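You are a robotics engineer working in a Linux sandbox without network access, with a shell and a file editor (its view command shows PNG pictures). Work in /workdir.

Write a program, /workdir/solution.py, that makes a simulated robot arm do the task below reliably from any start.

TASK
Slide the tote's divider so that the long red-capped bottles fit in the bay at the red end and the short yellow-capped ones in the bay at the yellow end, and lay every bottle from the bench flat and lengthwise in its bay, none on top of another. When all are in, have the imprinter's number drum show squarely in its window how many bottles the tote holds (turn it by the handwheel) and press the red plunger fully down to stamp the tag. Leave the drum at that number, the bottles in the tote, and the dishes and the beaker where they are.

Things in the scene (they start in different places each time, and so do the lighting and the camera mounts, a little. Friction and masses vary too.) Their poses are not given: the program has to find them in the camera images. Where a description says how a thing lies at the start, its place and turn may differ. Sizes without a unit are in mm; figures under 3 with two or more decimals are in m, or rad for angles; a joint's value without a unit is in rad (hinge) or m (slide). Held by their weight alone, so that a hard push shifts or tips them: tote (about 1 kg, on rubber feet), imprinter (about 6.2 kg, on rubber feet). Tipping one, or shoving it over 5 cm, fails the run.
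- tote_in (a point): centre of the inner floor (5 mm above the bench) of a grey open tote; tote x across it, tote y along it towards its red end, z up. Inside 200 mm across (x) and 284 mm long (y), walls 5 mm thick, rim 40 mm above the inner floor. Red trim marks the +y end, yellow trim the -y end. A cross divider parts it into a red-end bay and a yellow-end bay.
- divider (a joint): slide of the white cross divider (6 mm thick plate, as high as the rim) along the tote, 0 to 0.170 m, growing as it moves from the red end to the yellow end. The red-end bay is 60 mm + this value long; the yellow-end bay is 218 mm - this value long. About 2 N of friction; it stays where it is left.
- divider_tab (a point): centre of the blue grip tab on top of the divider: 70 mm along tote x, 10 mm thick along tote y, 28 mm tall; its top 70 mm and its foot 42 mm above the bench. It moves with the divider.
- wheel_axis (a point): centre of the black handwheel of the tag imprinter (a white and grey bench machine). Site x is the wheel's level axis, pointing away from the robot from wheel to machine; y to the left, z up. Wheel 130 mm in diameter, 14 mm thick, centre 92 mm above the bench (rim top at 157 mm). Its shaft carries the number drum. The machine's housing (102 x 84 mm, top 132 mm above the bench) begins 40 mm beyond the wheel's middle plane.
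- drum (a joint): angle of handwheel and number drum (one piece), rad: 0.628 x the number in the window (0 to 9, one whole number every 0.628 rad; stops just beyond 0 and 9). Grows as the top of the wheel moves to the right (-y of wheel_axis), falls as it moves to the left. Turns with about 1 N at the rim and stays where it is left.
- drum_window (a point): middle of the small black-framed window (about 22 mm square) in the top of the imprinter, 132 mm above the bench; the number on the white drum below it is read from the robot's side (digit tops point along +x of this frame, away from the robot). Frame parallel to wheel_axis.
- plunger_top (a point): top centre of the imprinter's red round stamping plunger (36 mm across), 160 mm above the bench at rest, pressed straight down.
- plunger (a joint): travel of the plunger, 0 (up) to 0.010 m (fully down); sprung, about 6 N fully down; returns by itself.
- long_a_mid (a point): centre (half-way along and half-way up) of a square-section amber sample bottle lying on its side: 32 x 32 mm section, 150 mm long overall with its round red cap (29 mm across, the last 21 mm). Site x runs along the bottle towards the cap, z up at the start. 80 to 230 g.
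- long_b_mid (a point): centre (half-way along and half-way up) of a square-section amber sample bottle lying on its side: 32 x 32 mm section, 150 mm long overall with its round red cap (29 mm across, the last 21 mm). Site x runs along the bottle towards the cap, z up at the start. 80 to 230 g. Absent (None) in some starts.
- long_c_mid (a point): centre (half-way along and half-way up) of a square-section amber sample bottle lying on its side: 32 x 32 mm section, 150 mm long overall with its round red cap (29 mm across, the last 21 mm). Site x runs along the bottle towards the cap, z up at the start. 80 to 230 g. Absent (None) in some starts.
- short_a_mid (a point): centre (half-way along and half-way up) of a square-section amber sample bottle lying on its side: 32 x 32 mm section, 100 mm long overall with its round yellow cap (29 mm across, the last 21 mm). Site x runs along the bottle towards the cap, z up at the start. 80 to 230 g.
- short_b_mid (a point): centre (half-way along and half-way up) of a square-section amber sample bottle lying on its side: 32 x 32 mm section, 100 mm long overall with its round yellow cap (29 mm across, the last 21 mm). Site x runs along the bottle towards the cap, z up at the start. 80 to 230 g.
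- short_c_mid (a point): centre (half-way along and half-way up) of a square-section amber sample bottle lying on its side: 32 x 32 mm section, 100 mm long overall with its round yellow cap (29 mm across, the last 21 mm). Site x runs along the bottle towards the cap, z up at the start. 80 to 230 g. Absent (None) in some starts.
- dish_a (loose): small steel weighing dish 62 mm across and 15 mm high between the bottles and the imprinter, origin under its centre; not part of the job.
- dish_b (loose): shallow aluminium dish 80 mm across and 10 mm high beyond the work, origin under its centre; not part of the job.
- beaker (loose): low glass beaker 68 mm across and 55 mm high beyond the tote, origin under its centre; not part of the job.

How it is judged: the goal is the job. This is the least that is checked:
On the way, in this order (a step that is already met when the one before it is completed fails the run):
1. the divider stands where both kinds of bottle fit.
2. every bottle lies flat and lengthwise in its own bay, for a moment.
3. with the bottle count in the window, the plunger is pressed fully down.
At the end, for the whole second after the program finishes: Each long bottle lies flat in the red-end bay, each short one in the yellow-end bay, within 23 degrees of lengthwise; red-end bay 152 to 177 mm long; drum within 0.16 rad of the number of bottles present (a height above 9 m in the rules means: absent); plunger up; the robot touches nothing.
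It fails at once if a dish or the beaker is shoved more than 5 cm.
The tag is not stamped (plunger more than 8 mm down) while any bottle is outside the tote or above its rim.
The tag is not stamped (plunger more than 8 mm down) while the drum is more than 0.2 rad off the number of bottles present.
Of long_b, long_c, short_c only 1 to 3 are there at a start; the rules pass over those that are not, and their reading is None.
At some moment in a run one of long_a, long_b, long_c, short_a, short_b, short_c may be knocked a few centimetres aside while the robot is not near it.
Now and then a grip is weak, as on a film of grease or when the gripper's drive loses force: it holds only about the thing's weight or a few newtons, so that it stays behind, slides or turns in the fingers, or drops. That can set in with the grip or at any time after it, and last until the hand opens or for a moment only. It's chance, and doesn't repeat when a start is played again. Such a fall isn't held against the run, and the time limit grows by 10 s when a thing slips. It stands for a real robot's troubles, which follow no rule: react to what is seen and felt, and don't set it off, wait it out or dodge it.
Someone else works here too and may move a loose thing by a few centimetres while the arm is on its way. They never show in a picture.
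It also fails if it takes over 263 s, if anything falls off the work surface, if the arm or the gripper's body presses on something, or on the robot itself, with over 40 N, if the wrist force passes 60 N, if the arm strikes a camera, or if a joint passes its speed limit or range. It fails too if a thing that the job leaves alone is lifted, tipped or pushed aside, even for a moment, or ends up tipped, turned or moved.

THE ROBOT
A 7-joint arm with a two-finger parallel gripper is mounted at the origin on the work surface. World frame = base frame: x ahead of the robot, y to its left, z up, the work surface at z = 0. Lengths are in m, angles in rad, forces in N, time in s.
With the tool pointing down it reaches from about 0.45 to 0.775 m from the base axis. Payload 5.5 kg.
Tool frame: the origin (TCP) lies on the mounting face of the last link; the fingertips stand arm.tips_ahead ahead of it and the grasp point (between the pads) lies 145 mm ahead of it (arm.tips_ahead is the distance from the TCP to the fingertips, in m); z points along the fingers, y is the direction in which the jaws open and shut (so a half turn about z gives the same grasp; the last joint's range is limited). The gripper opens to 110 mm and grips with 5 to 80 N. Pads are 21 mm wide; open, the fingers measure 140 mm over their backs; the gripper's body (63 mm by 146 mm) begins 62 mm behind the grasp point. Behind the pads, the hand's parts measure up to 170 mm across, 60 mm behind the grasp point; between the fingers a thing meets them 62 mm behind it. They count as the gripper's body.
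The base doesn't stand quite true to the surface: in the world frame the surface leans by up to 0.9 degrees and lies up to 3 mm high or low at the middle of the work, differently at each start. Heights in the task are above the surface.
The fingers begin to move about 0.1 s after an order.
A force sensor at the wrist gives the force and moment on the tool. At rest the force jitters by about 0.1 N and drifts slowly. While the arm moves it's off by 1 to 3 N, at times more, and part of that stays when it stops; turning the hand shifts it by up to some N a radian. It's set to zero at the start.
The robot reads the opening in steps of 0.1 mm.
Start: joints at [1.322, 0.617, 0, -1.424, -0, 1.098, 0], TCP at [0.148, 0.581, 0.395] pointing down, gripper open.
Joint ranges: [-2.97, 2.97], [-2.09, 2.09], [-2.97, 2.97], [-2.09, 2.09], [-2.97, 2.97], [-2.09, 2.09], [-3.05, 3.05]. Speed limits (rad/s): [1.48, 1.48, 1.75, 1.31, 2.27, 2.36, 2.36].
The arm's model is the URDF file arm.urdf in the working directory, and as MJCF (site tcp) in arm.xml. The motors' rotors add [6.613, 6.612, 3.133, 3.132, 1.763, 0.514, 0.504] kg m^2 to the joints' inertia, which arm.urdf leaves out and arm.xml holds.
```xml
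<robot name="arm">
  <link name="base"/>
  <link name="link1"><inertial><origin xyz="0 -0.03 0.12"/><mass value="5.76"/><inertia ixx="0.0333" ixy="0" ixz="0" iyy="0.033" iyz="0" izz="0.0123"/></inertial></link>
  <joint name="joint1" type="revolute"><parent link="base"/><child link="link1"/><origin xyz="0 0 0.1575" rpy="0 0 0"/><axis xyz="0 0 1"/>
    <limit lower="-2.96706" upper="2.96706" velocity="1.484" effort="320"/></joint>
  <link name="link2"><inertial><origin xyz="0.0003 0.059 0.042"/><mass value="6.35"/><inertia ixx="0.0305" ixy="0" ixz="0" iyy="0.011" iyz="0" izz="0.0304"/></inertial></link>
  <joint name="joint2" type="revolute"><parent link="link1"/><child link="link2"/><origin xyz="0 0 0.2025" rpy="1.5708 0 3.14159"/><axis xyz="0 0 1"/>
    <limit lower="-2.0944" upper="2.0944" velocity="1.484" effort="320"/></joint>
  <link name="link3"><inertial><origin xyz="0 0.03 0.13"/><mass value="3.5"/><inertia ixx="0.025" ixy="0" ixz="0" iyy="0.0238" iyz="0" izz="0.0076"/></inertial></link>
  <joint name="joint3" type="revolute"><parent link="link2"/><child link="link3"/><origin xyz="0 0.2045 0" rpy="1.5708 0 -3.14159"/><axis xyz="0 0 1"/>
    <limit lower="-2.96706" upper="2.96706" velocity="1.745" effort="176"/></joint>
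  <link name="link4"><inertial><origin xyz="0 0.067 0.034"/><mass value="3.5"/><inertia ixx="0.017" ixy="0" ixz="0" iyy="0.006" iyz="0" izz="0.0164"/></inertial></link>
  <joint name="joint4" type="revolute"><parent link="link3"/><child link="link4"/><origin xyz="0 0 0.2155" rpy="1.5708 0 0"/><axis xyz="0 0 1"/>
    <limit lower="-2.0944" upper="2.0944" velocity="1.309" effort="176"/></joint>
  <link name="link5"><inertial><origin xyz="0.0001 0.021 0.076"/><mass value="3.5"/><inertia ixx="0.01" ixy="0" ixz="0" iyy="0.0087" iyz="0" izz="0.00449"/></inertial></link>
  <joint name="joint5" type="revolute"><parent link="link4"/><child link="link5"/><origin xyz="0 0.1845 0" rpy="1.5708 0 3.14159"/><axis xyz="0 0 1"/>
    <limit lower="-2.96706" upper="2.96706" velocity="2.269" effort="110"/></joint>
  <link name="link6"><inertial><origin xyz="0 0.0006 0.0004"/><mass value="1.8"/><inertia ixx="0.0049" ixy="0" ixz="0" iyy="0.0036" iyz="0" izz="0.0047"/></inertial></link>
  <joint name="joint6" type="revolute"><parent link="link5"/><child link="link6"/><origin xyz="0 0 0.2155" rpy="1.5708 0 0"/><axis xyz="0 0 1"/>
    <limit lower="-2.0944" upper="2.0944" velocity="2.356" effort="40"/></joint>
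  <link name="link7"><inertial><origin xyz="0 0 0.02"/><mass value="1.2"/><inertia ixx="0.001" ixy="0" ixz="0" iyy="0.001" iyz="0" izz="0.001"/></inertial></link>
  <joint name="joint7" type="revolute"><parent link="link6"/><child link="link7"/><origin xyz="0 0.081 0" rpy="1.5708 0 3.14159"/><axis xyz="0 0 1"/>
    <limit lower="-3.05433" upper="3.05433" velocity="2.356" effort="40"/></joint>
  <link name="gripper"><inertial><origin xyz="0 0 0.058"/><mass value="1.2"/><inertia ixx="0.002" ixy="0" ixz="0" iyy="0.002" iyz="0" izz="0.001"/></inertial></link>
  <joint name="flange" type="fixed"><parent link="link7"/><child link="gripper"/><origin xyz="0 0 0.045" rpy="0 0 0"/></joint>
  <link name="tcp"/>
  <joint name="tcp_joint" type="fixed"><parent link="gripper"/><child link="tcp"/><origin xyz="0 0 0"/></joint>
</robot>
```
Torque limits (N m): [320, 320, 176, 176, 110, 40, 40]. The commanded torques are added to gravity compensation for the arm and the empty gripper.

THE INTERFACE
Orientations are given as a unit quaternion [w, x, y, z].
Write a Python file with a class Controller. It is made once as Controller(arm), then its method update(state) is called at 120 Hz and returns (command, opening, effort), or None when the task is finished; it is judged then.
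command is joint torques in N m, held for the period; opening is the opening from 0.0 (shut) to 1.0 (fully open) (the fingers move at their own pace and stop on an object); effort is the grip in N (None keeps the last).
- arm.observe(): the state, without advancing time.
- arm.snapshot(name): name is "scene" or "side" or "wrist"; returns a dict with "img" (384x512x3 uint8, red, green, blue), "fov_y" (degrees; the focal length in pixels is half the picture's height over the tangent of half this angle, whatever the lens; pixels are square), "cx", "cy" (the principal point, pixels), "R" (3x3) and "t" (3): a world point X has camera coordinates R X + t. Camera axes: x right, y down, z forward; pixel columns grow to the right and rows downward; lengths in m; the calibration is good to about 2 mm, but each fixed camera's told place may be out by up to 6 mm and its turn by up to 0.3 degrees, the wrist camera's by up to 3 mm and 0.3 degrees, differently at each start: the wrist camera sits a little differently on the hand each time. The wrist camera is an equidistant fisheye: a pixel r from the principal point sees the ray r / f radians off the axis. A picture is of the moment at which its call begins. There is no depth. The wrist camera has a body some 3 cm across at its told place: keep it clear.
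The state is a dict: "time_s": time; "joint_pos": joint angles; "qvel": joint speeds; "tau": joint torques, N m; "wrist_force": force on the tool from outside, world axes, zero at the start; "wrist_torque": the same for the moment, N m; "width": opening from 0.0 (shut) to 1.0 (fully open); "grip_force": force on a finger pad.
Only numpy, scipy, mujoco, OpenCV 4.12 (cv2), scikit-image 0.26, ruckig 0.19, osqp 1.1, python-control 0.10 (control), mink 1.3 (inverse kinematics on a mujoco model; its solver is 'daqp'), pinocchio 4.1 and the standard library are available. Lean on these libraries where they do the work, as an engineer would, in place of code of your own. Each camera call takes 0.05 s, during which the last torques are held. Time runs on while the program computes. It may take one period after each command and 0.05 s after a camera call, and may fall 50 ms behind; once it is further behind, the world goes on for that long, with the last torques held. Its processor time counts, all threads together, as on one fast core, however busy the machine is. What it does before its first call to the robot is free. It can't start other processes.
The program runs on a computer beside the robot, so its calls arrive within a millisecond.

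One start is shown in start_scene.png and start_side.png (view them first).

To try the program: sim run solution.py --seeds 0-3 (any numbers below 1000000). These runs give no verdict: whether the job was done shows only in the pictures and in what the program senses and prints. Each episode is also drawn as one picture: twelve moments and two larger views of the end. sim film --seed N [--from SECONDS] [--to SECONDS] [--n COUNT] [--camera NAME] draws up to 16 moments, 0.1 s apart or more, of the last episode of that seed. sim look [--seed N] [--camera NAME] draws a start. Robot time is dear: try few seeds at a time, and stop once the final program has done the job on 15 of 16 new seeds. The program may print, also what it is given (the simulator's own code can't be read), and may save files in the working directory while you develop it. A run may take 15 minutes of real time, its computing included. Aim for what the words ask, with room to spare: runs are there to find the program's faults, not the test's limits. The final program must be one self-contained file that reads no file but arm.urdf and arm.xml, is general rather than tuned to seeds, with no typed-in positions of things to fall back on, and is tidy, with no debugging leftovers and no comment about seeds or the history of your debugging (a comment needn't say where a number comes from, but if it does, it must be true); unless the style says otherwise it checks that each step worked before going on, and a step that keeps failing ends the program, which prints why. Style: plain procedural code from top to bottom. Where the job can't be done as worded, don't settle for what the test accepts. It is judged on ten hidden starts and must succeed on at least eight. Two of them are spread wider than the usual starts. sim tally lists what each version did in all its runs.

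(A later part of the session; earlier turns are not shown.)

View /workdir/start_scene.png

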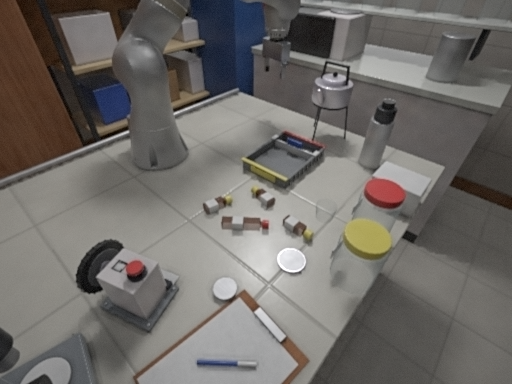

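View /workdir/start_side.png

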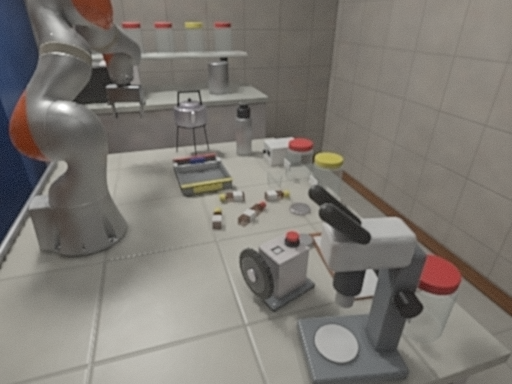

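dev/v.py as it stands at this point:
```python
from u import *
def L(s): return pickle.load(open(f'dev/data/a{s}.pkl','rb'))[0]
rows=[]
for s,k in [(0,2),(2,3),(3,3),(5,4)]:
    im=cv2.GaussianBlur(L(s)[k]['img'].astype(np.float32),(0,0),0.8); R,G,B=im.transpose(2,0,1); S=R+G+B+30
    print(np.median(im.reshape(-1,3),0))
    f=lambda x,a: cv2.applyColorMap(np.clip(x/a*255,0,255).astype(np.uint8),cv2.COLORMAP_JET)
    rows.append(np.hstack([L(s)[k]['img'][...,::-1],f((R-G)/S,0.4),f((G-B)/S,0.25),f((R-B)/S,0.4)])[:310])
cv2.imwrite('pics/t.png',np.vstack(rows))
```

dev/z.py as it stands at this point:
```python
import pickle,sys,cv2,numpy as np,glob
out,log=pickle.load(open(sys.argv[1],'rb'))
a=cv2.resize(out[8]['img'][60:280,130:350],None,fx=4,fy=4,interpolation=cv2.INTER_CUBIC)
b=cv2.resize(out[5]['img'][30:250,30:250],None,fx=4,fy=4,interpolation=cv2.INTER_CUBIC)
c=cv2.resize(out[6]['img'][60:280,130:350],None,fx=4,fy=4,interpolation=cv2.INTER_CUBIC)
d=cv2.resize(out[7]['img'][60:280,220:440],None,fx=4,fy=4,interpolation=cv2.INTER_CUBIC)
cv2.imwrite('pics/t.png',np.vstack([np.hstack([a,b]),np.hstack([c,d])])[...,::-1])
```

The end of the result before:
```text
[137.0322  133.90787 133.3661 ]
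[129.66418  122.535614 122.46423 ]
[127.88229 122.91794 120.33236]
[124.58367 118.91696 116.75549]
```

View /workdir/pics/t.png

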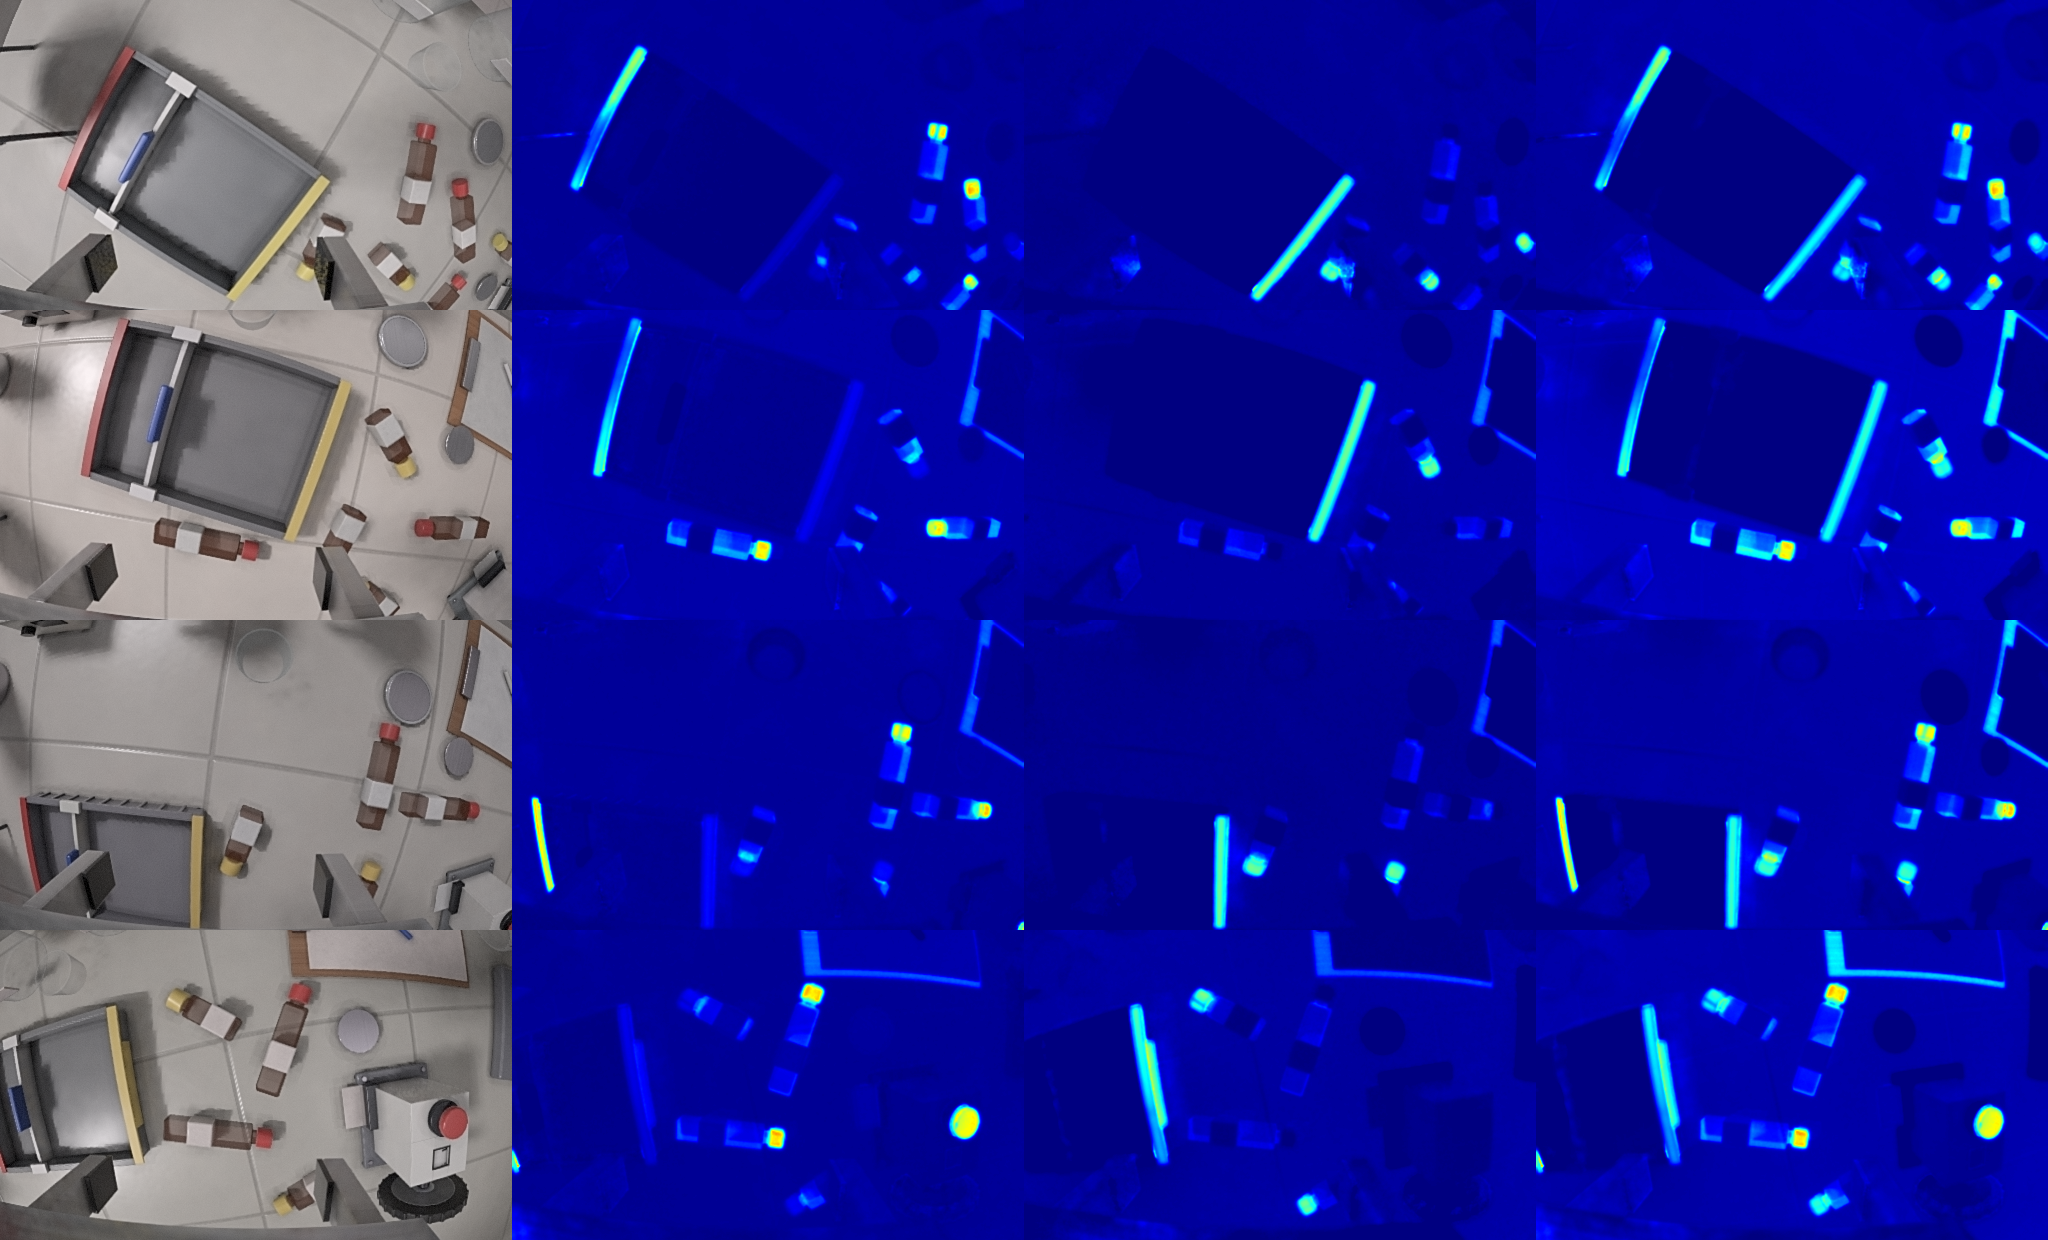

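```bash
cd /workdir; cat > dev/s1_head.py <<'E'
"""Sort the sample bottles into the tote, set the count on the imprinter and stamp the tag.

The job is one generator, job(), that yields a joint torque per control period.  Everything is
located with the wrist camera, by fitting the outlines of simple solid models to the pictures.
Positions are in the bench frame: the base frame, tilted and lifted so that the bench is z = 0.
A pose is (x, y, z, yaw, pitch, roll).  Units are m, rad, N and s.
"""
from itertools import product
from types import SimpleNamespace

import cv2
import mujoco
import numpy as np
from scipy.ndimage import map_coordinates
from scipy.optimize import least_squares
from scipy.spatial.transform import Rotation

cv2.setNumThreads(1)

# Arm and hand. The hand frame is the tool frame moved to the grasp point.
PERIOD = 1 / 120
SPEED_LIMIT = np.array([1.48, 1.48, 1.75, 1.31, 2.27, 2.36, 2.36])
TCP_TO_GRASP = 0.145
WRIST_TO_GRASP = 0.271
SHOULDER = np.array([0, 0, 0.36])
WRIST_REACH = (0.425, 0.795)
MAX_OPENING = 0.110
FINGER_TIP = 0.0125
FINGER_THICKNESS = 0.015
CAMERA_IN_HAND = np.array([-0.073, -0.024, -0.126])

# Bottles and tote. The tote's origin is on the bench, under the middle of its floor.
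BOTTLE_LENGTH = {"red": 0.150, "yellow": 0.100}
BOTTLE_WIDTH = 0.032
TOTE_HALF_WIDTH = 0.100
TOTE_HALF_LENGTH = 0.142
TOTE_FLOOR = 0.005
TOTE_RIM = 0.045
RED_BAY_GOAL = 0.1645

# Imprinter. Its origin is on the bench, under the centre of the handwheel.
AXLE_HEIGHT = 0.092
HOUSING_TOP = 0.132
WINDOW = np.array([0.068, 0, HOUSING_TOP])
PLUNGER = np.array([0.117, 0, 0.160])
DRUM_RADIUS = 0.037
DRUM_STEP = 0.628


class Failure(Exception):
    """A step that cannot be completed."""


# ---------------------------------------------------------------- geometry

def wrap(angle, period=2 * np.pi):
    return (angle + period / 2) % period - period / 2


def turn(vector):
    return Rotation.from_rotvec(vector).as_matrix()


def attitude(pose):
    """Rotation matrix of one pose, or of each in an array of poses."""
    return Rotation.from_euler("ZYX", pose[..., 3:]).as_matrix()


def to_bench(pose, points):
    return np.asarray(points) @ attitude(pose).T + pose[:3]


def to_local(pose, points):
    return (np.asarray(points) - pose[:3]) @ attitude(pose)


def grid(xs, ys, zs):
    """All combinations of the given coordinates; with two of each, the corners of a box."""
    return np.array(list(product(xs, ys, zs)), float)


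def ring(radius, count=16):
    angle = np.arange(count) * 2 * np.pi / count
    return radius * np.c_[np.cos(angle), np.sin(angle), 0 * angle]


def ramp(value, low, high):
    return np.clip((value - low) / (high - low), 0, 1)


E
cat > dev/s3_vision.py <<'E'
# ---------------------------------------------------------------- models
# A model has `solids`, (colour, corners) of convex parts whose outlines are fitted, and `probes`,
# (colour, points, weight) that say where a colour is (weight > 0) or is not (weight < 0) seen.

def bottle_model(colour):
    end = BOTTLE_LENGTH[colour] / 2
    side = (-BOTTLE_WIDTH / 2, BOTTLE_WIDTH / 2)
    shoulder, label = end - 0.028, (-0.043, -0.008)
    cap = np.vstack([ring(0.0145, 12)[:, [2, 0, 1]] + (x, 0, 0) for x in (end - 0.021, end)])
    front = np.linspace(label[1] + 0.006, shoulder - 0.004, 4)
    rear = np.linspace(-end + 0.003, label[0] - 0.004, 2)
    across = (-0.011, 0, 0.011)
    return SimpleNamespace(
        anchor=(colour, np.array([end - 0.0105, 0, 0])),
        solids=[(colour, cap), ("amber", grid((label[1], shoulder), side, side)),
                ("amber", grid((-end, label[0]), side, side))],
        probes=[(colour, grid((end - 0.015, end - 0.006), (-0.008, 0, 0.008), [0]), 0.35),
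                ("amber", grid(front, across, [0.014]), 0.45),
                ("amber", grid(rear, across, [0.014]), 0.2),
                ("amber", grid((-0.037, -0.026, -0.014), across, [0.016]), -0.4),
                (colour, grid([end - 0.01], (-0.024, 0.024), [0]), -0.15),
                ("amber", grid(front, (-0.027, 0.027), [0]), -0.15)])


def tote_model():
    along = np.linspace(-0.105, 0.105, 15)
    solids, probes = [], []
    for colour, end in (("red", 1), ("yellow", -1)):
        solids.append((colour, grid((-TRIM[0], TRIM[0]), (end * TRIM[1], end * TRIM[2]), TRIM[3:5])))
        probes.append((colour, grid(along, [end * 0.1485], [TOTE_RIM]), 0.5))
        probes.append((colour, grid((-0.122, 0.122), [end * 0.1485], [TOTE_RIM]), -0.1))
    return SimpleNamespace(anchor=("yellow", np.array([0, -0.1485, TOTE_RIM])), solids=solids, probes=probes)


def tab_model():
    return SimpleNamespace(
        anchor=("blue", np.array([0, 0, 0.065])),
        solids=[("blue", grid((-0.035, 0.035), (-0.005, 0.005), (0.045, 0.070)))],
        probes=[("blue", grid(np.linspace(-0.031, 0.031, 7), [0], (0.05, 0.06, 0.068)), 1),
                ("blue", grid((-0.043, 0.043), [0], [0.068]), -0.2)])


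def imprinter_model():
    button = np.vstack([ring(IMP[0], 24) + PLUNGER - (0, 0, drop) for drop in (0, IMP[1])])
    wheel = ring(0.058, 12)[:, [2, 0, 1]] + (0, 0, AXLE_HEIGHT)
    housing = np.vstack([grid(np.linspace(0.048, 0.134, 5), (-0.033, 0.033), [HOUSING_TOP]),
                         grid([0.047], (-0.015, 0, 0.015), [HOUSING_TOP])])
    frame = WINDOW + np.vstack([grid((-0.012, 0.012), (-0.008, 0, 0.008), [0]),
                                grid((-0.008, 0, 0.008), (-0.0115, 0.0115), [0])])
    return SimpleNamespace(
        anchor=("red", PLUNGER),
        solids=[("red", button), ("dark", WINDOW + grid((-IMP[2], IMP[2]), (-IMP[3], IMP[3]), [0.0005]))],
        probes=[("red", ring(0.014, 8) + PLUNGER, 0.5), ("red", ring(0.026, 8) + PLUNGER, -0.3),
                ("dark", wheel[wheel[:, 2] > 0.09], 0.35), ("dark", frame, 0.15), ("dark", housing, -0.4)])


TRIM = [0.113, 0.142, 0.155, 0.041, 0.046]
IMP = [0.018, 0.006, 0.013, 0.0125]
BOTTLES = {colour: bottle_model(colour) for colour in BOTTLE_LENGTH}
TOTE, TAB, IMPRINTER = tote_model(), tab_model(), imprinter_model()

# How far each coordinate of a pose may stray in a fit.
ON_BENCH = np.array([0.05, 0.05, 1e-5, 0.5, 1e-5, 1e-5])
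ANY_WAY = np.array([0.05, 0.05, 0.02, 0.5, 0.3, 0.1])

# The calibration: turn and shift of the wrist camera, then lean (about x, y) and height of the bench.
CALIBRATION_SPREAD = np.array([0.004] * 3 + [0.002] * 3 + [0.01, 0.01, 0.005])


# ---------------------------------------------------------------- pictures

def bench_in_base(calibration):
    return turn([*calibration[6:8], 0]), np.array([0, 0, calibration[8]])


def aim(view, calibration):
    """Set the view's transform from the bench frame to the camera."""
    lean, lift = bench_in_base(calibration)
    twist = turn(calibration[:3])
    view.R = twist @ view.told_R @ lean
    view.t = twist @ (view.told_R @ lift + view.told_t) + calibration[3:6]


def project(view, points):
    """Pixels of bench points in the equidistant fisheye."""
    p = points @ view.R.T + view.t
    off_axis = np.hypot(p[..., 0], p[..., 1]) + 1e-9
    return p[..., :2] * (view.focal * np.arctan2(off_axis, p[..., 2]) / off_axis)[..., None] + view.centre


def back_project(view, pixels, height):
    """Bench points at the given height that are seen in these pixels."""
    offset = (pixels - view.centre) / view.focal
    angle = np.linalg.norm(offset, axis=1)
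    rays = np.c_[offset * np.sinc(angle / np.pi)[:, None], np.cos(angle)] @ view.R
    eye = -view.t @ view.R
    return eye + rays * ((height - eye[2]) / np.minimum(rays[:, 2], -0.05))[:, None]


def outline(view, corners, spacing):
    """Points along the outline of a convex solid, and the direction of the outline at each."""
    p = corners @ view.R.T + view.t
    hull = cv2.convexHull((p[:, :2] / np.maximum(p[:, 2:], 1e-3)).astype(np.float32), returnPoints=False)[:, 0]
    points, directions = [], []
    for a, b in zip(corners[hull], corners[np.roll(hull, -1)]):
        length = np.linalg.norm(b - a)
        count = max(1, round(length / spacing))
        points.append(a + np.outer((np.arange(count) + 0.5) / count, b - a))
        directions.append(np.tile((b - a) / length, (count, 1)))
    return np.vstack(points), np.vstack(directions)


def make_view(shot, hand_point, hand_axes, opening, calibration):
    """Turn a wrist picture into colour maps and a mask of what the hand does not hide."""
    height, width = shot["img"].shape[:2]
    view = SimpleNamespace(told_R=np.array(shot["R"]), told_t=np.array(shot["t"]),
                           centre=np.array([shot["cx"], shot["cy"]]),
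                           focal=height / 2 / np.tan(np.radians(shot["fov_y"]) / 2))
    aim(view, calibration)

    # Most of any picture is grey, which gives the white balance.
    samples = shot["img"][::6, ::6].reshape(-1, 3) + 1.0
    gain = np.median(samples.mean(axis=1, keepdims=True) / samples, axis=0) * 128 / np.median(samples)
    red, green, blue = cv2.split(cv2.GaussianBlur(shot["img"] * gain.astype(np.float32), (0, 0), 0.6))
    grey = (red + green + blue) / 3
    view.contrast = {"red": red - green, "yellow": green - blue, "blue": blue - red,
                     "amber": red - blue - 0.3 * grey, "dark": -0.6 * grey}
    view.colour = {"red": ramp(red - 2 * green + blue, 30, 50), "yellow": ramp(2 * green - red - blue, 12, 30),
                   "blue": ramp(blue - red, 20, 40), "dark": ramp(grey, 110, 70)}
    view.colour["amber"] = ramp(red - green, 5, 12) * (1 - view.colour["red"]) * (1 - view.colour["yellow"])

    hidden = np.zeros((height, width), np.uint8)
    parts = [grid((-0.035, 0.035), (-0.088, 0.088), (-0.11, -0.061))]
    parts += [grid((-0.014, 0.014), side * (opening / 2 + np.array([-0.003, FINGER_THICKNESS + 0.003])),
                   (-0.062, FINGER_TIP + 0.002)) for side in (-1, 1)]
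    for corners in parts:
        rim = project(view, outline(view, corners @ hand_axes.T + hand_point, 0.01)[0])
        cv2.fillPoly(hidden, [np.round(rim).astype(np.int32)], 1)
    hidden[:3] = hidden[-3:] = hidden[:, :3] = hidden[:, -3:] = 1
    view.clear = 1 - cv2.dilate(hidden, np.ones((5, 5), np.uint8))
    return view


def lookup(image, pixels):
    """Nearest-pixel values; points outside the picture take the value at its border."""
    columns = np.clip(pixels[..., 0] + 0.5, 0, image.shape[1] - 1).astype(int)
    rows = np.clip(pixels[..., 1] + 0.5, 0, image.shape[0] - 1).astype(int)
    return image[rows, columns]


# ---------------------------------------------------------------- finding things

def match(views, model, poses):
    """How well the model's colours agree with the views at each pose: 1 at best, 0 where unseen."""
    axes = attitude(poses).transpose(0, 2, 1)
    score = np.zeros(len(poses))
    for colour, points, weight in model.probes:
        placed = points @ axes + poses[:, None, :3]
        agree = seen = 0
        for view in views:
            pixels = project(view, placed)
            clear = lookup(view.clear, pixels)
            agree = agree + clear * lookup(view.colour[colour], pixels)
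            seen = seen + clear
        score += weight * (agree / np.maximum(seen, 1)).mean(axis=1)
    return score


def guesses(views, model, height, cell, yaws):
    """Level poses at this height that put the model's anchor on a patch of its colour."""
    colour, anchor = model.anchor
    spots = []
    for view in views:
        rows, columns = np.nonzero((view.colour[colour] > 0.8) & (view.clear > 0))
        spots.append(back_project(view, np.c_[columns, rows], height + anchor[2]))
    spots = np.vstack(spots)
    spots = spots[(np.hypot(spots[:, 0], spots[:, 1]) < 0.9) & (spots[:, 0] > 0.1)]
    spots = np.unique(np.round(spots[:, :2] / cell), axis=0) * cell
    poses = np.zeros((len(spots), len(yaws), 6))
    poses[..., 3] = yaws
    poses[..., :2] = spots[:, None]
    poses = poses.reshape(-1, 6)
    if len(poses):
        poses[:, :3] += (0, 0, height + anchor[2]) - attitude(poses) @ anchor
    return poses


def find_edges(view, model, pose, reach):
    """Search up to `reach` pixels across the model's outlines for the colour edges that belong to them.

    Returns the outline points (model frame), their outward normals and the pixels where the edges are.
    """
    steps = np.arange(-reach - 1, reach + 1.1, 0.5)
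    found = []
    for colour, corners in model.solids:
        corners = to_bench(pose, corners)
        points, directions = outline(view, corners, 0.005)
        pixels = project(view, points)
        normals = (project(view, points + 1e-4 * directions) - pixels)[:, ::-1] * (1, -1)
        normals /= np.linalg.norm(normals, axis=1, keepdims=True) + 1e-12
        line = pixels[:, None] + steps[:, None] * normals[:, None]
        profile = map_coordinates(view.contrast[colour], [line[..., 1], line[..., 0]], order=1, mode="nearest")
        fall = profile[:, :-4] - profile[:, 4:]
        offsets = steps[2:-2]
        best = np.argmax(fall * (1 - 0.4 * (offsets / reach) ** 2), axis=1)
        strength = fall[np.arange(len(best)), best]
        peak = np.maximum(fall - 0.5 * strength[:, None], 0) * (np.abs(offsets - offsets[best, None]) <= 1.5)
        offset = peak @ offsets / (peak.sum(axis=1) + 1e-9)
        good = (strength > 12) & lookup(view.clear, line).all(axis=1)
        found.append(np.c_[to_local(pose, points), normals, pixels + offset[:, None] * normals][good])
    return np.split(np.vstack(found), [3, 5], axis=1)


def edge_errors(view, pose, edges):
    points, normals, pixels = edges
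    return np.sum((project(view, to_bench(pose, points)) - pixels) * normals, axis=1)


def fit(views, model, pose, spread, reaches=(7, 4, 2.5)):
    """Refine a pose on the edges in the views. Returns it and the number of edge points that agree."""
    start, change = pose, np.zeros(6)
    for reach in reaches:
        edges = [(view, find_edges(view, model, pose, reach)) for view in views]
        edges = [(view, found) for view, found in edges if len(found[0])]

        def errors(x):
            return np.concatenate([edge_errors(view, start + x * spread, found) for view, found in edges] + [x])

        result = least_squares(errors, change, loss="cauchy", f_scale=reach / 3, x_scale="jac", max_nfev=6)
        change = result.x
        pose = start + change * spread
    return pose, int(np.sum(np.abs(result.fun[:-6]) < 1))


def locate(views, model, name, yaws):
    """Pose of a thing that stands on the bench and is there only once."""
    poses = guesses(views, model, 0, 0.008, yaws)
    scores = match(views, model, poses) if len(poses) else [0]
    if max(scores) < 0.5:
        raise Failure(f"the {name} is not in the pictures")
    return fit(views, model, poses[np.argmax(scores)], ON_BENCH)[0]


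def calibrate(views, things):
    """Fit the camera's mount, the bench plane and the (model, pose) things together."""
    poses = np.array([pose for _, pose in things])
    calibration = np.zeros(9)
    for reach in (5, 3, 2):
        edges = [[find_edges(view, model, pose, reach) for (model, _), pose in zip(things, poses)] for view in views]

        def errors(x):
            poses[:, [0, 1, 3]] = x[9:].reshape(-1, 3)
            parts = [x[:9] / CALIBRATION_SPREAD]
            for view, found in zip(views, edges):
                aim(view, x[:9])
                parts += [edge_errors(view, pose, e) for pose, e in zip(poses, found) if len(e[0])]
            return np.concatenate(parts)

        start = np.r_[calibration, poses[:, [0, 1, 3]].ravel()]
        x = least_squares(errors, start, loss="soft_l1", f_scale=reach / 4, x_scale="jac", max_nfev=5).x
        calibration = x[:9]
        errors(x)
    return calibration, poses


E
cat > dev/t1.py <<'E'
import pickle,time,sys
exec(open('dev/s1_head.py').read()+open('dev/s3_vision.py').read())
np.set_printoptions(precision=4,suppress=True,linewidth=170)
def load(s):
    out=pickle.load(open(f'dev/data/a{s}.pkl','rb'))[0][2:]; vs=[]
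    for c in out:
        v=make_view(c,*c['tool'],c['w']*0.11,np.zeros(9)); v.img=c['img']; vs.append(v)
    return vs
def draw(v,things,k=2):
    im=cv2.resize(v.img*(0.6+0.4*v.clear[...,None]),None,fx=k,fy=k,interpolation=cv2.INTER_CUBIC).clip(0,255).astype(np.uint8)
    for m,p in things:
        for _,c in m.solids:
            for u in project(v,outline(v,to_bench(p,c),0.003)[0]):
                u=np.round((u+.5)*k-.5).astype(int)
                if 0<=u[0]<512*k and 0<=u[1]<384*k: im[u[1],u[0]]=(0,255,0)
    return im
if __name__=='__main__':
  res=[]
  for s in range(6):
    t=time.time(); vs=load(s); t0=time.time()
    Y=np.arange(-np.pi,np.pi,0.08)
    tote=locate(vs[:3],TOTE,'tote',Y); t1=time.time(); tab=locate(vs[:2],TAB,'tab',[tote[3]]); imp=locate(vs[2:4],IMPRINTER,'imp',Y); t2=time.time()
    cal,P=calibrate(vs,[(TOTE,tote),(TAB,tab),(IMPRINTER,imp)]); t3=time.time()
    print(s,'t',np.diff([t,t0,t1,t2,t3]),'\n',cal,'\n',P[:,[0,1,3]].ravel(),to_local(P[0],P[1,:3]))
    print([np.concatenate([edge_errors(v,p,find_edges(v,m,p,2)) for v in vs]).std().round(2) for m,p in zip([TOTE,TAB,IMPRINTER],P)])
    res.append((cal,P))
    if s==0: cv2.imwrite('pics/t.png',np.vstack([np.hstack([draw(vs[i],list(zip([TOTE,TAB,IMPRINTER],P))) for i in ii]) for ii in [(0,3),(7,4)]])[...,::-1])
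  pickle.dump(res,open('dev/data/cal.pkl','wb'))
E
OMP_NUM_THREADS=1 python dev/t1.py
```

View /workdir/pics/t.png

```text
0 t [0.0839 0.1253 0.0756 0.2025] 
 [-0.0073 -0.005   0.003   0.0007 -0.0009 -0.0007  0.0044  0.0112  0.0082] 
 [ 0.4572  0.3344 -0.1042  0.4661  0.397  -0.1695  0.4363 -0.4472  0.2475] [ 0.0023  0.0631 -0.    ]
[np.float64(0.57), np.float64(0.47), np.float64(0.65)]
Traceback (most recent call last):
  File "/workdir/dev/t1.py", line 22, in <module>
    tote=locate(vs[:3],TOTE,'tote',Y); t1=time.time(); tab=locate(vs[:2],TAB,'tab',[tote[3]]); imp=locate(vs[2:4],IMPRINTER,'imp',Y); t2=time.time()
  File "<string>", line 330, in locate
Failure: the tote is not in the pictures
```

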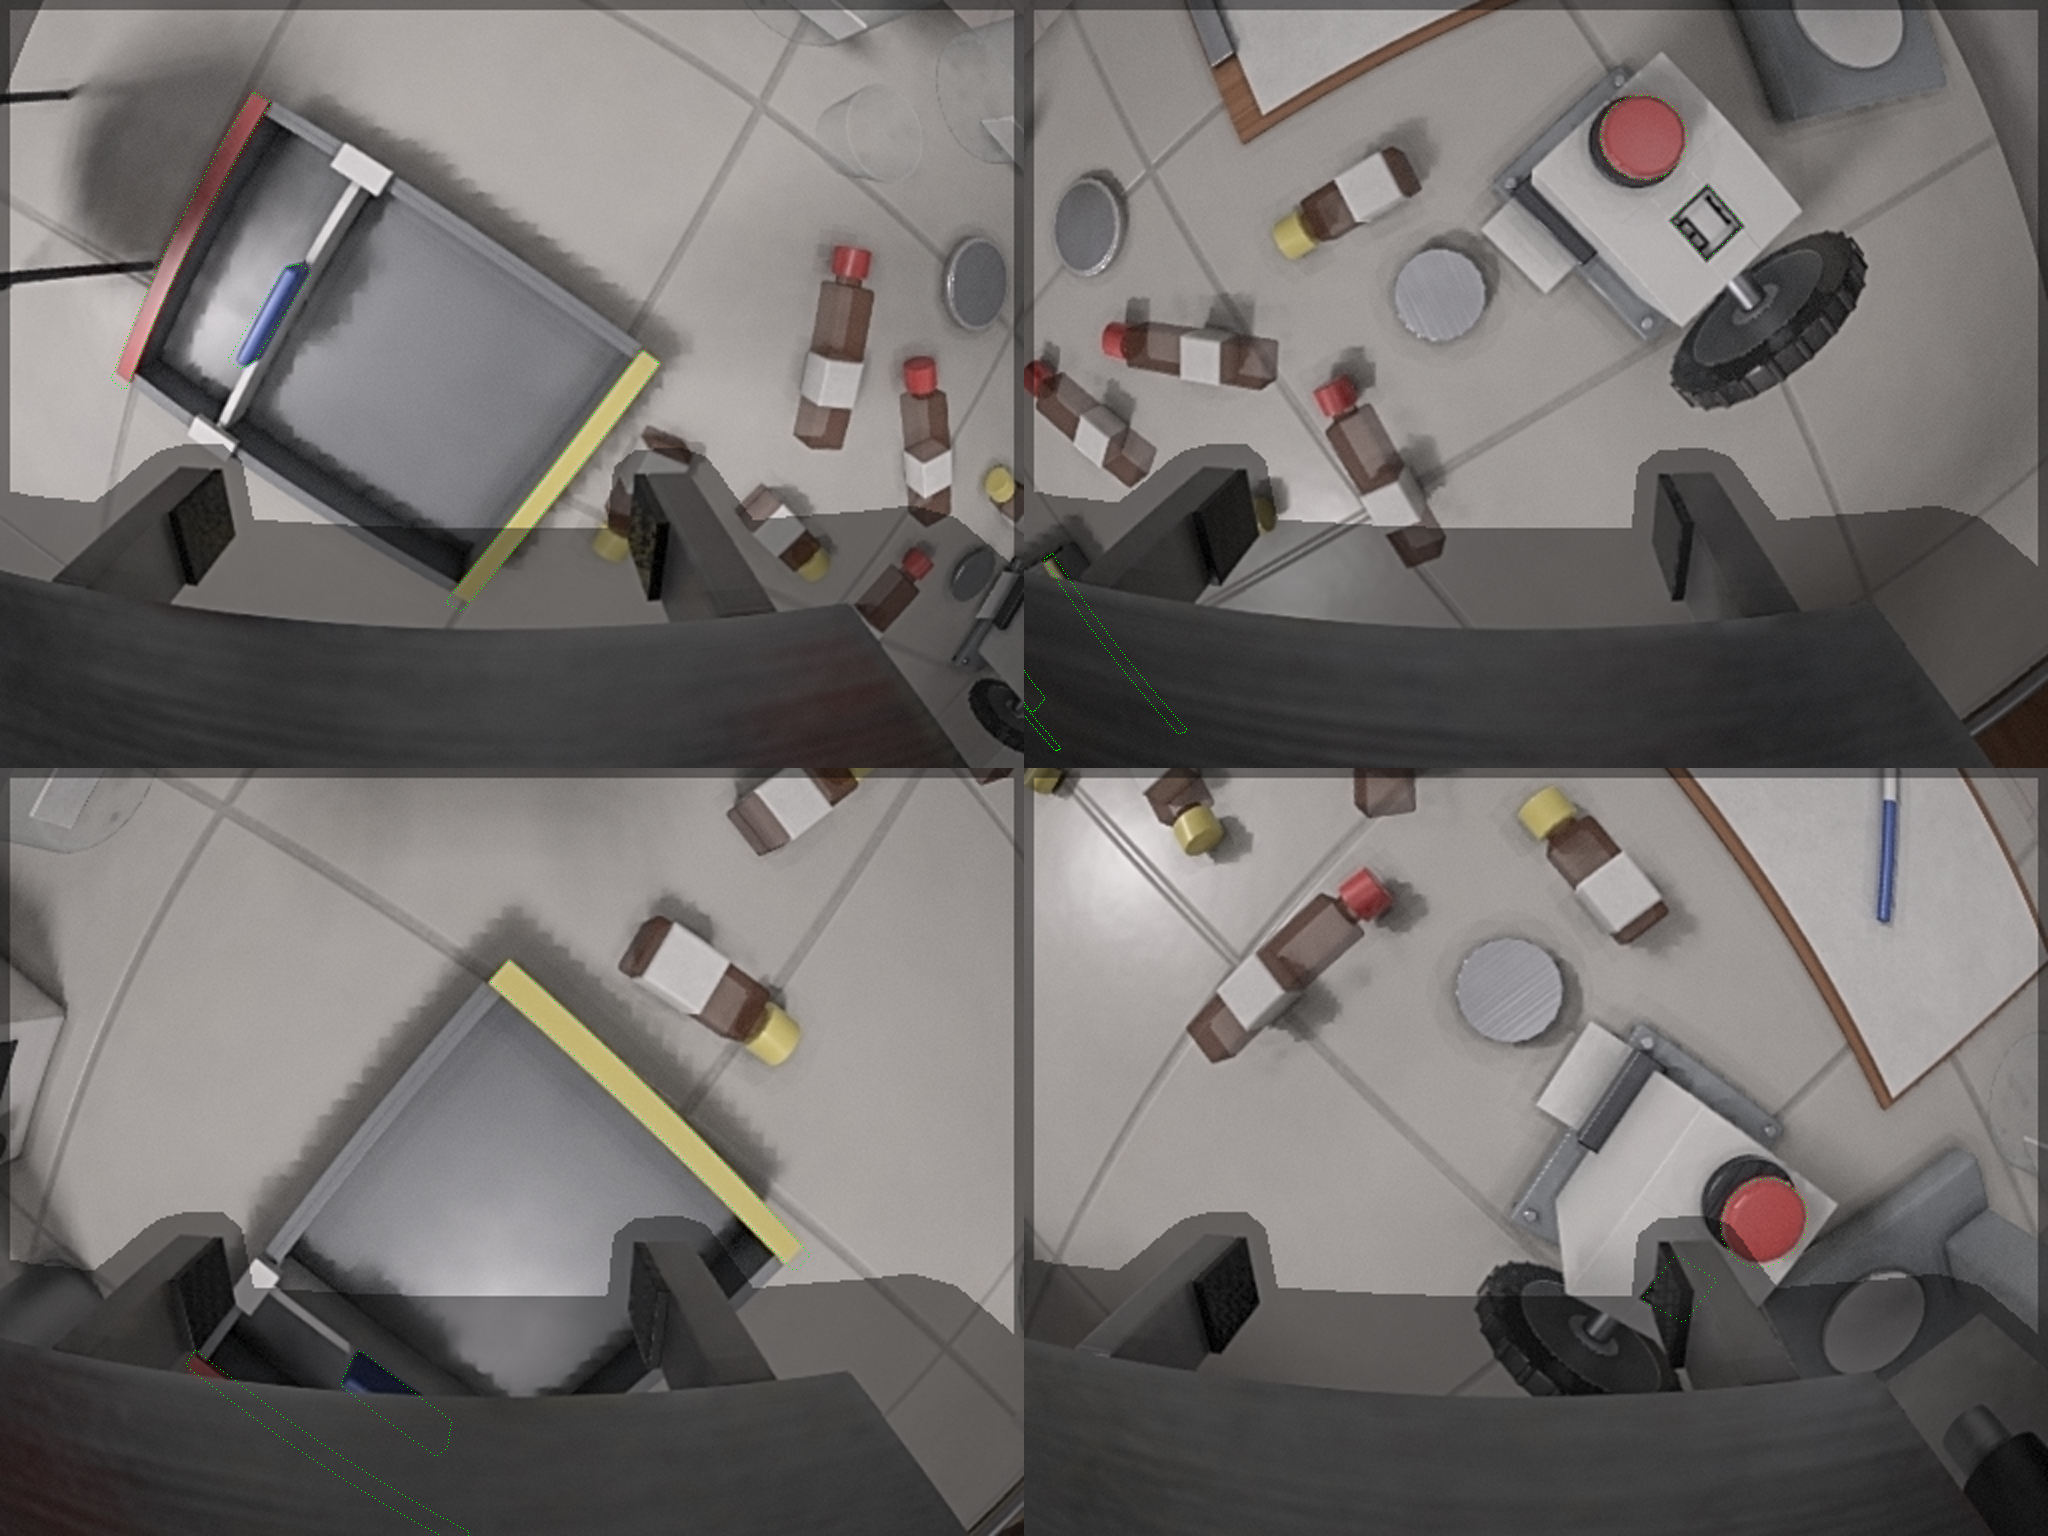

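```bash
cd /workdir; python - <<'E'
import re
s=open('dev/s3_vision.py').read()
s=s.replace("grid((-0.035, 0.035), (-0.088, 0.088), (-0.11, -0.061))","grid((-0.033, 0.033), (-0.076, 0.076), (-0.11, -0.074))")
s=s.replace("grid((-0.014, 0.014), side * (opening / 2 + np.array([-0.003, FINGER_THICKNESS + 0.003])),\n                   (-0.062, FINGER_TIP + 0.002))","grid((-0.012, 0.012), side * (opening / 2 + np.array([-0.001, FINGER_THICKNESS + 0.001])),\n                   (-0.075, FINGER_TIP))")
s=s.replace("TRIM = [0.113","TRIM = [0.110")
open('dev/s3_vision.py','w').write(s)
E
OMP_NUM_THREADS=1 python dev/t1.py
cat > dev/t2.py <<'E'
exec(open('dev/t1.py').read().split("if __name__")[0])
res=pickle.load(open('dev/data/cal.pkl','rb'))
# joint fit of the dimensions
V=[load(s) for s in range(6)]
d=np.array(TRIM+IMP+[0.117,0.0,0.0])
def setd(d):
    global TOTE,IMPRINTER
    TRIM[:]=d[:5]; IMP[:]=d[5:9]; PLUNGER[0]=d[9]; TOTE=tote_model(); IMPRINTER=imprinter_model(); return [TOTE,TAB,IMPRINTER]
X=np.r_[d,np.concatenate([np.r_[c,P[:,[0,1,3]].ravel()] for c,P in res])]
from scipy.optimize import nnls
for it in range(3):
    ms=setd(X[:12]); E=[]
    for s,vs in enumerate(V):
        x=X[12+18*s:30+18*s]; P=np.zeros((3,6)); P[:,[0,1,3]]=x[9:].reshape(3,3)
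        for v in vs:
            aim(v,x[:9])
            for i,m in enumerate(ms):
                for j,sol in enumerate(m.solids):
                    e=find_edges(v,SimpleNamespace(solids=[sol]),P[i],2.5)
                    if len(e[0]):
                        c=sol[1]; lo,hi=c.min(0),c.max(0); E.append((s,v,i,j,(e[0]-lo)/np.maximum(hi-lo,1e-9),e))
    def f(X):
        ms=setd(X[:12]); out=[(X[:12]-d)/0.01]+[X[12+18*s:21+18*s]/CALIBRATION_SPREAD for s in range(6)]; last=None
        for s,v,i,j,u,e in E:
            x=X[12+18*s:30+18*s]; p=np.zeros(6); p[[0,1,3]]=x[9+3*i:12+3*i]
            if v is not last: aim(v,x[:9]); last=v
            c=ms[i].solids[j][1]; lo,hi=c.min(0),c.max(0)
            f0=v.focal; v.focal=f0*(1+X[10]); out.append(edge_errors(v,p,(lo+u*(hi-lo),e[1],e[2]))); v.focal=f0
        return np.concatenate(out)
    r=least_squares(f,X,loss='soft_l1',f_scale=0.5,x_scale='jac',max_nfev=5); X=r.x; print(X[:12],r.fun.std())
print(X[12:].reshape(6,18)[:,:9])
E
OMP_NUM_THREADS=1 python dev/t2.py
```

```text
0 t [0.0794 0.1745 0.0799 0.2014] 
 [-0.0106 -0.0079  0.0025  0.0015 -0.0018 -0.0008  0.0031  0.0076  0.0066] 
 [ 0.4606  0.334  -0.1047  0.4668  0.3965 -0.1701  0.437  -0.4476  0.2527] [-0.0003  0.0628 -0.    ]
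[np.float64(0.54), np.float64(0.42), np.float64(0.67)]
1 t [0.0691 0.1364 0.0743 0.2277] 
 [-0.0018 -0.0067  0.0012  0.0003 -0.0001 -0.0004 -0.0194 -0.0033  0.0046] 
 [ 0.3921  0.2284  0.1582  0.3894  0.2595  0.1397  0.4043 -0.4665  0.2912] [ 0.0022  0.0311 -0.    ]
[np.float64(0.57), np.float64(0.42), np.float64(0.71)]
2 t [0.0504 0.1364 0.082  0.2449] 
 [-0.006  -0.0149  0.0263  0.0046  0.0012  0.0008 -0.0091 -0.0099 -0.0064] 
 [ 0.6353  0.1367 -0.1391  0.6459  0.1906 -0.1385  0.3585 -0.3845 -0.6653] [ 0.003   0.0548 -0.    ]
[np.float64(0.5), np.float64(0.5), np.float64(1.06)]
3 t [0.0466 0.0828 0.0776 0.2305] 
 [-0.0035 -0.0052  0.0057  0.0007 -0.002   0.0002 -0.0008 -0.0284 -0.0136] 
 [ 0.4674  0.2744  0.0562  0.4141  0.3156  0.0056  0.3458 -0.4122  0.3281] [-0.0509  0.0441  0.    ]
[np.float64(0.59), np.float64(0.44), np.float64(0.84)]
4 t [0.0545 0.1126 0.0641 0.229 ] 
 [-0.0197 -0.0038 -0.0031  0.0003 -0.0069  0.0001 -0.0089 -0.012  -0.0038] 
 [ 0.5169  0.3407  0.1881  0.504   0.4108  0.1542  0.4319 -0.3677  0.1867] [ 0.0005  0.0713 -0.    ]
[np.float64(0.41), np.float64(0.39), np.float64(0.74)]
5 t [0.0618 0.1296 0.079  0.2666] 
 [-0.0134 -0.0102  0.0126  0.003  -0.0064  0.0001 -0.0039 -0.015  -0.0088] 
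 [ 0.6263  0.1765 -0.0752  0.6309  0.2184 -0.0736  0.405  -0.3439  0.0125] [0.0015 0.0421 0.    ]
[np.float64(0.63), np.float64(0.44), np.float64(1.05)]
[ 0.1083  0.1394  0.1534  0.0457  0.0484  0.0186  0.0054  0.0138  0.0131  0.1183 -0.0018 -0.    ] 0.6127637480758442
[ 0.1081  0.1393  0.1534  0.0457  0.0486  0.018   0.0054  0.0137  0.0131  0.118  -0.0014  0.    ] 0.45984610795158126
[ 0.108   0.1392  0.1534  0.0457  0.0487  0.0175  0.0056  0.0137  0.0131  0.1182 -0.0011  0.    ] 0.4181022110297011
[[-0.0047 -0.0055 -0.003   0.0013 -0.001   0.0002  0.0067  0.0039  0.0064]
 [-0.0022 -0.0058  0.0005 -0.0003 -0.0005 -0.0007 -0.0042  0.0048  0.0044]
 [-0.003  -0.0051  0.0082  0.0023  0.0006  0.      0.0058 -0.0088 -0.0064]
 [-0.0041 -0.0047 -0.0006  0.0006 -0.0026 -0.0006  0.0013 -0.0245 -0.0133]
 [-0.008  -0.0011 -0.0018 -0.0005 -0.004   0.0002 -0.0033 -0.0063 -0.0011]
 [-0.0093 -0.0029  0.0037  0.0011 -0.0062 -0.0002  0.0086 -0.0128 -0.0082]]
```

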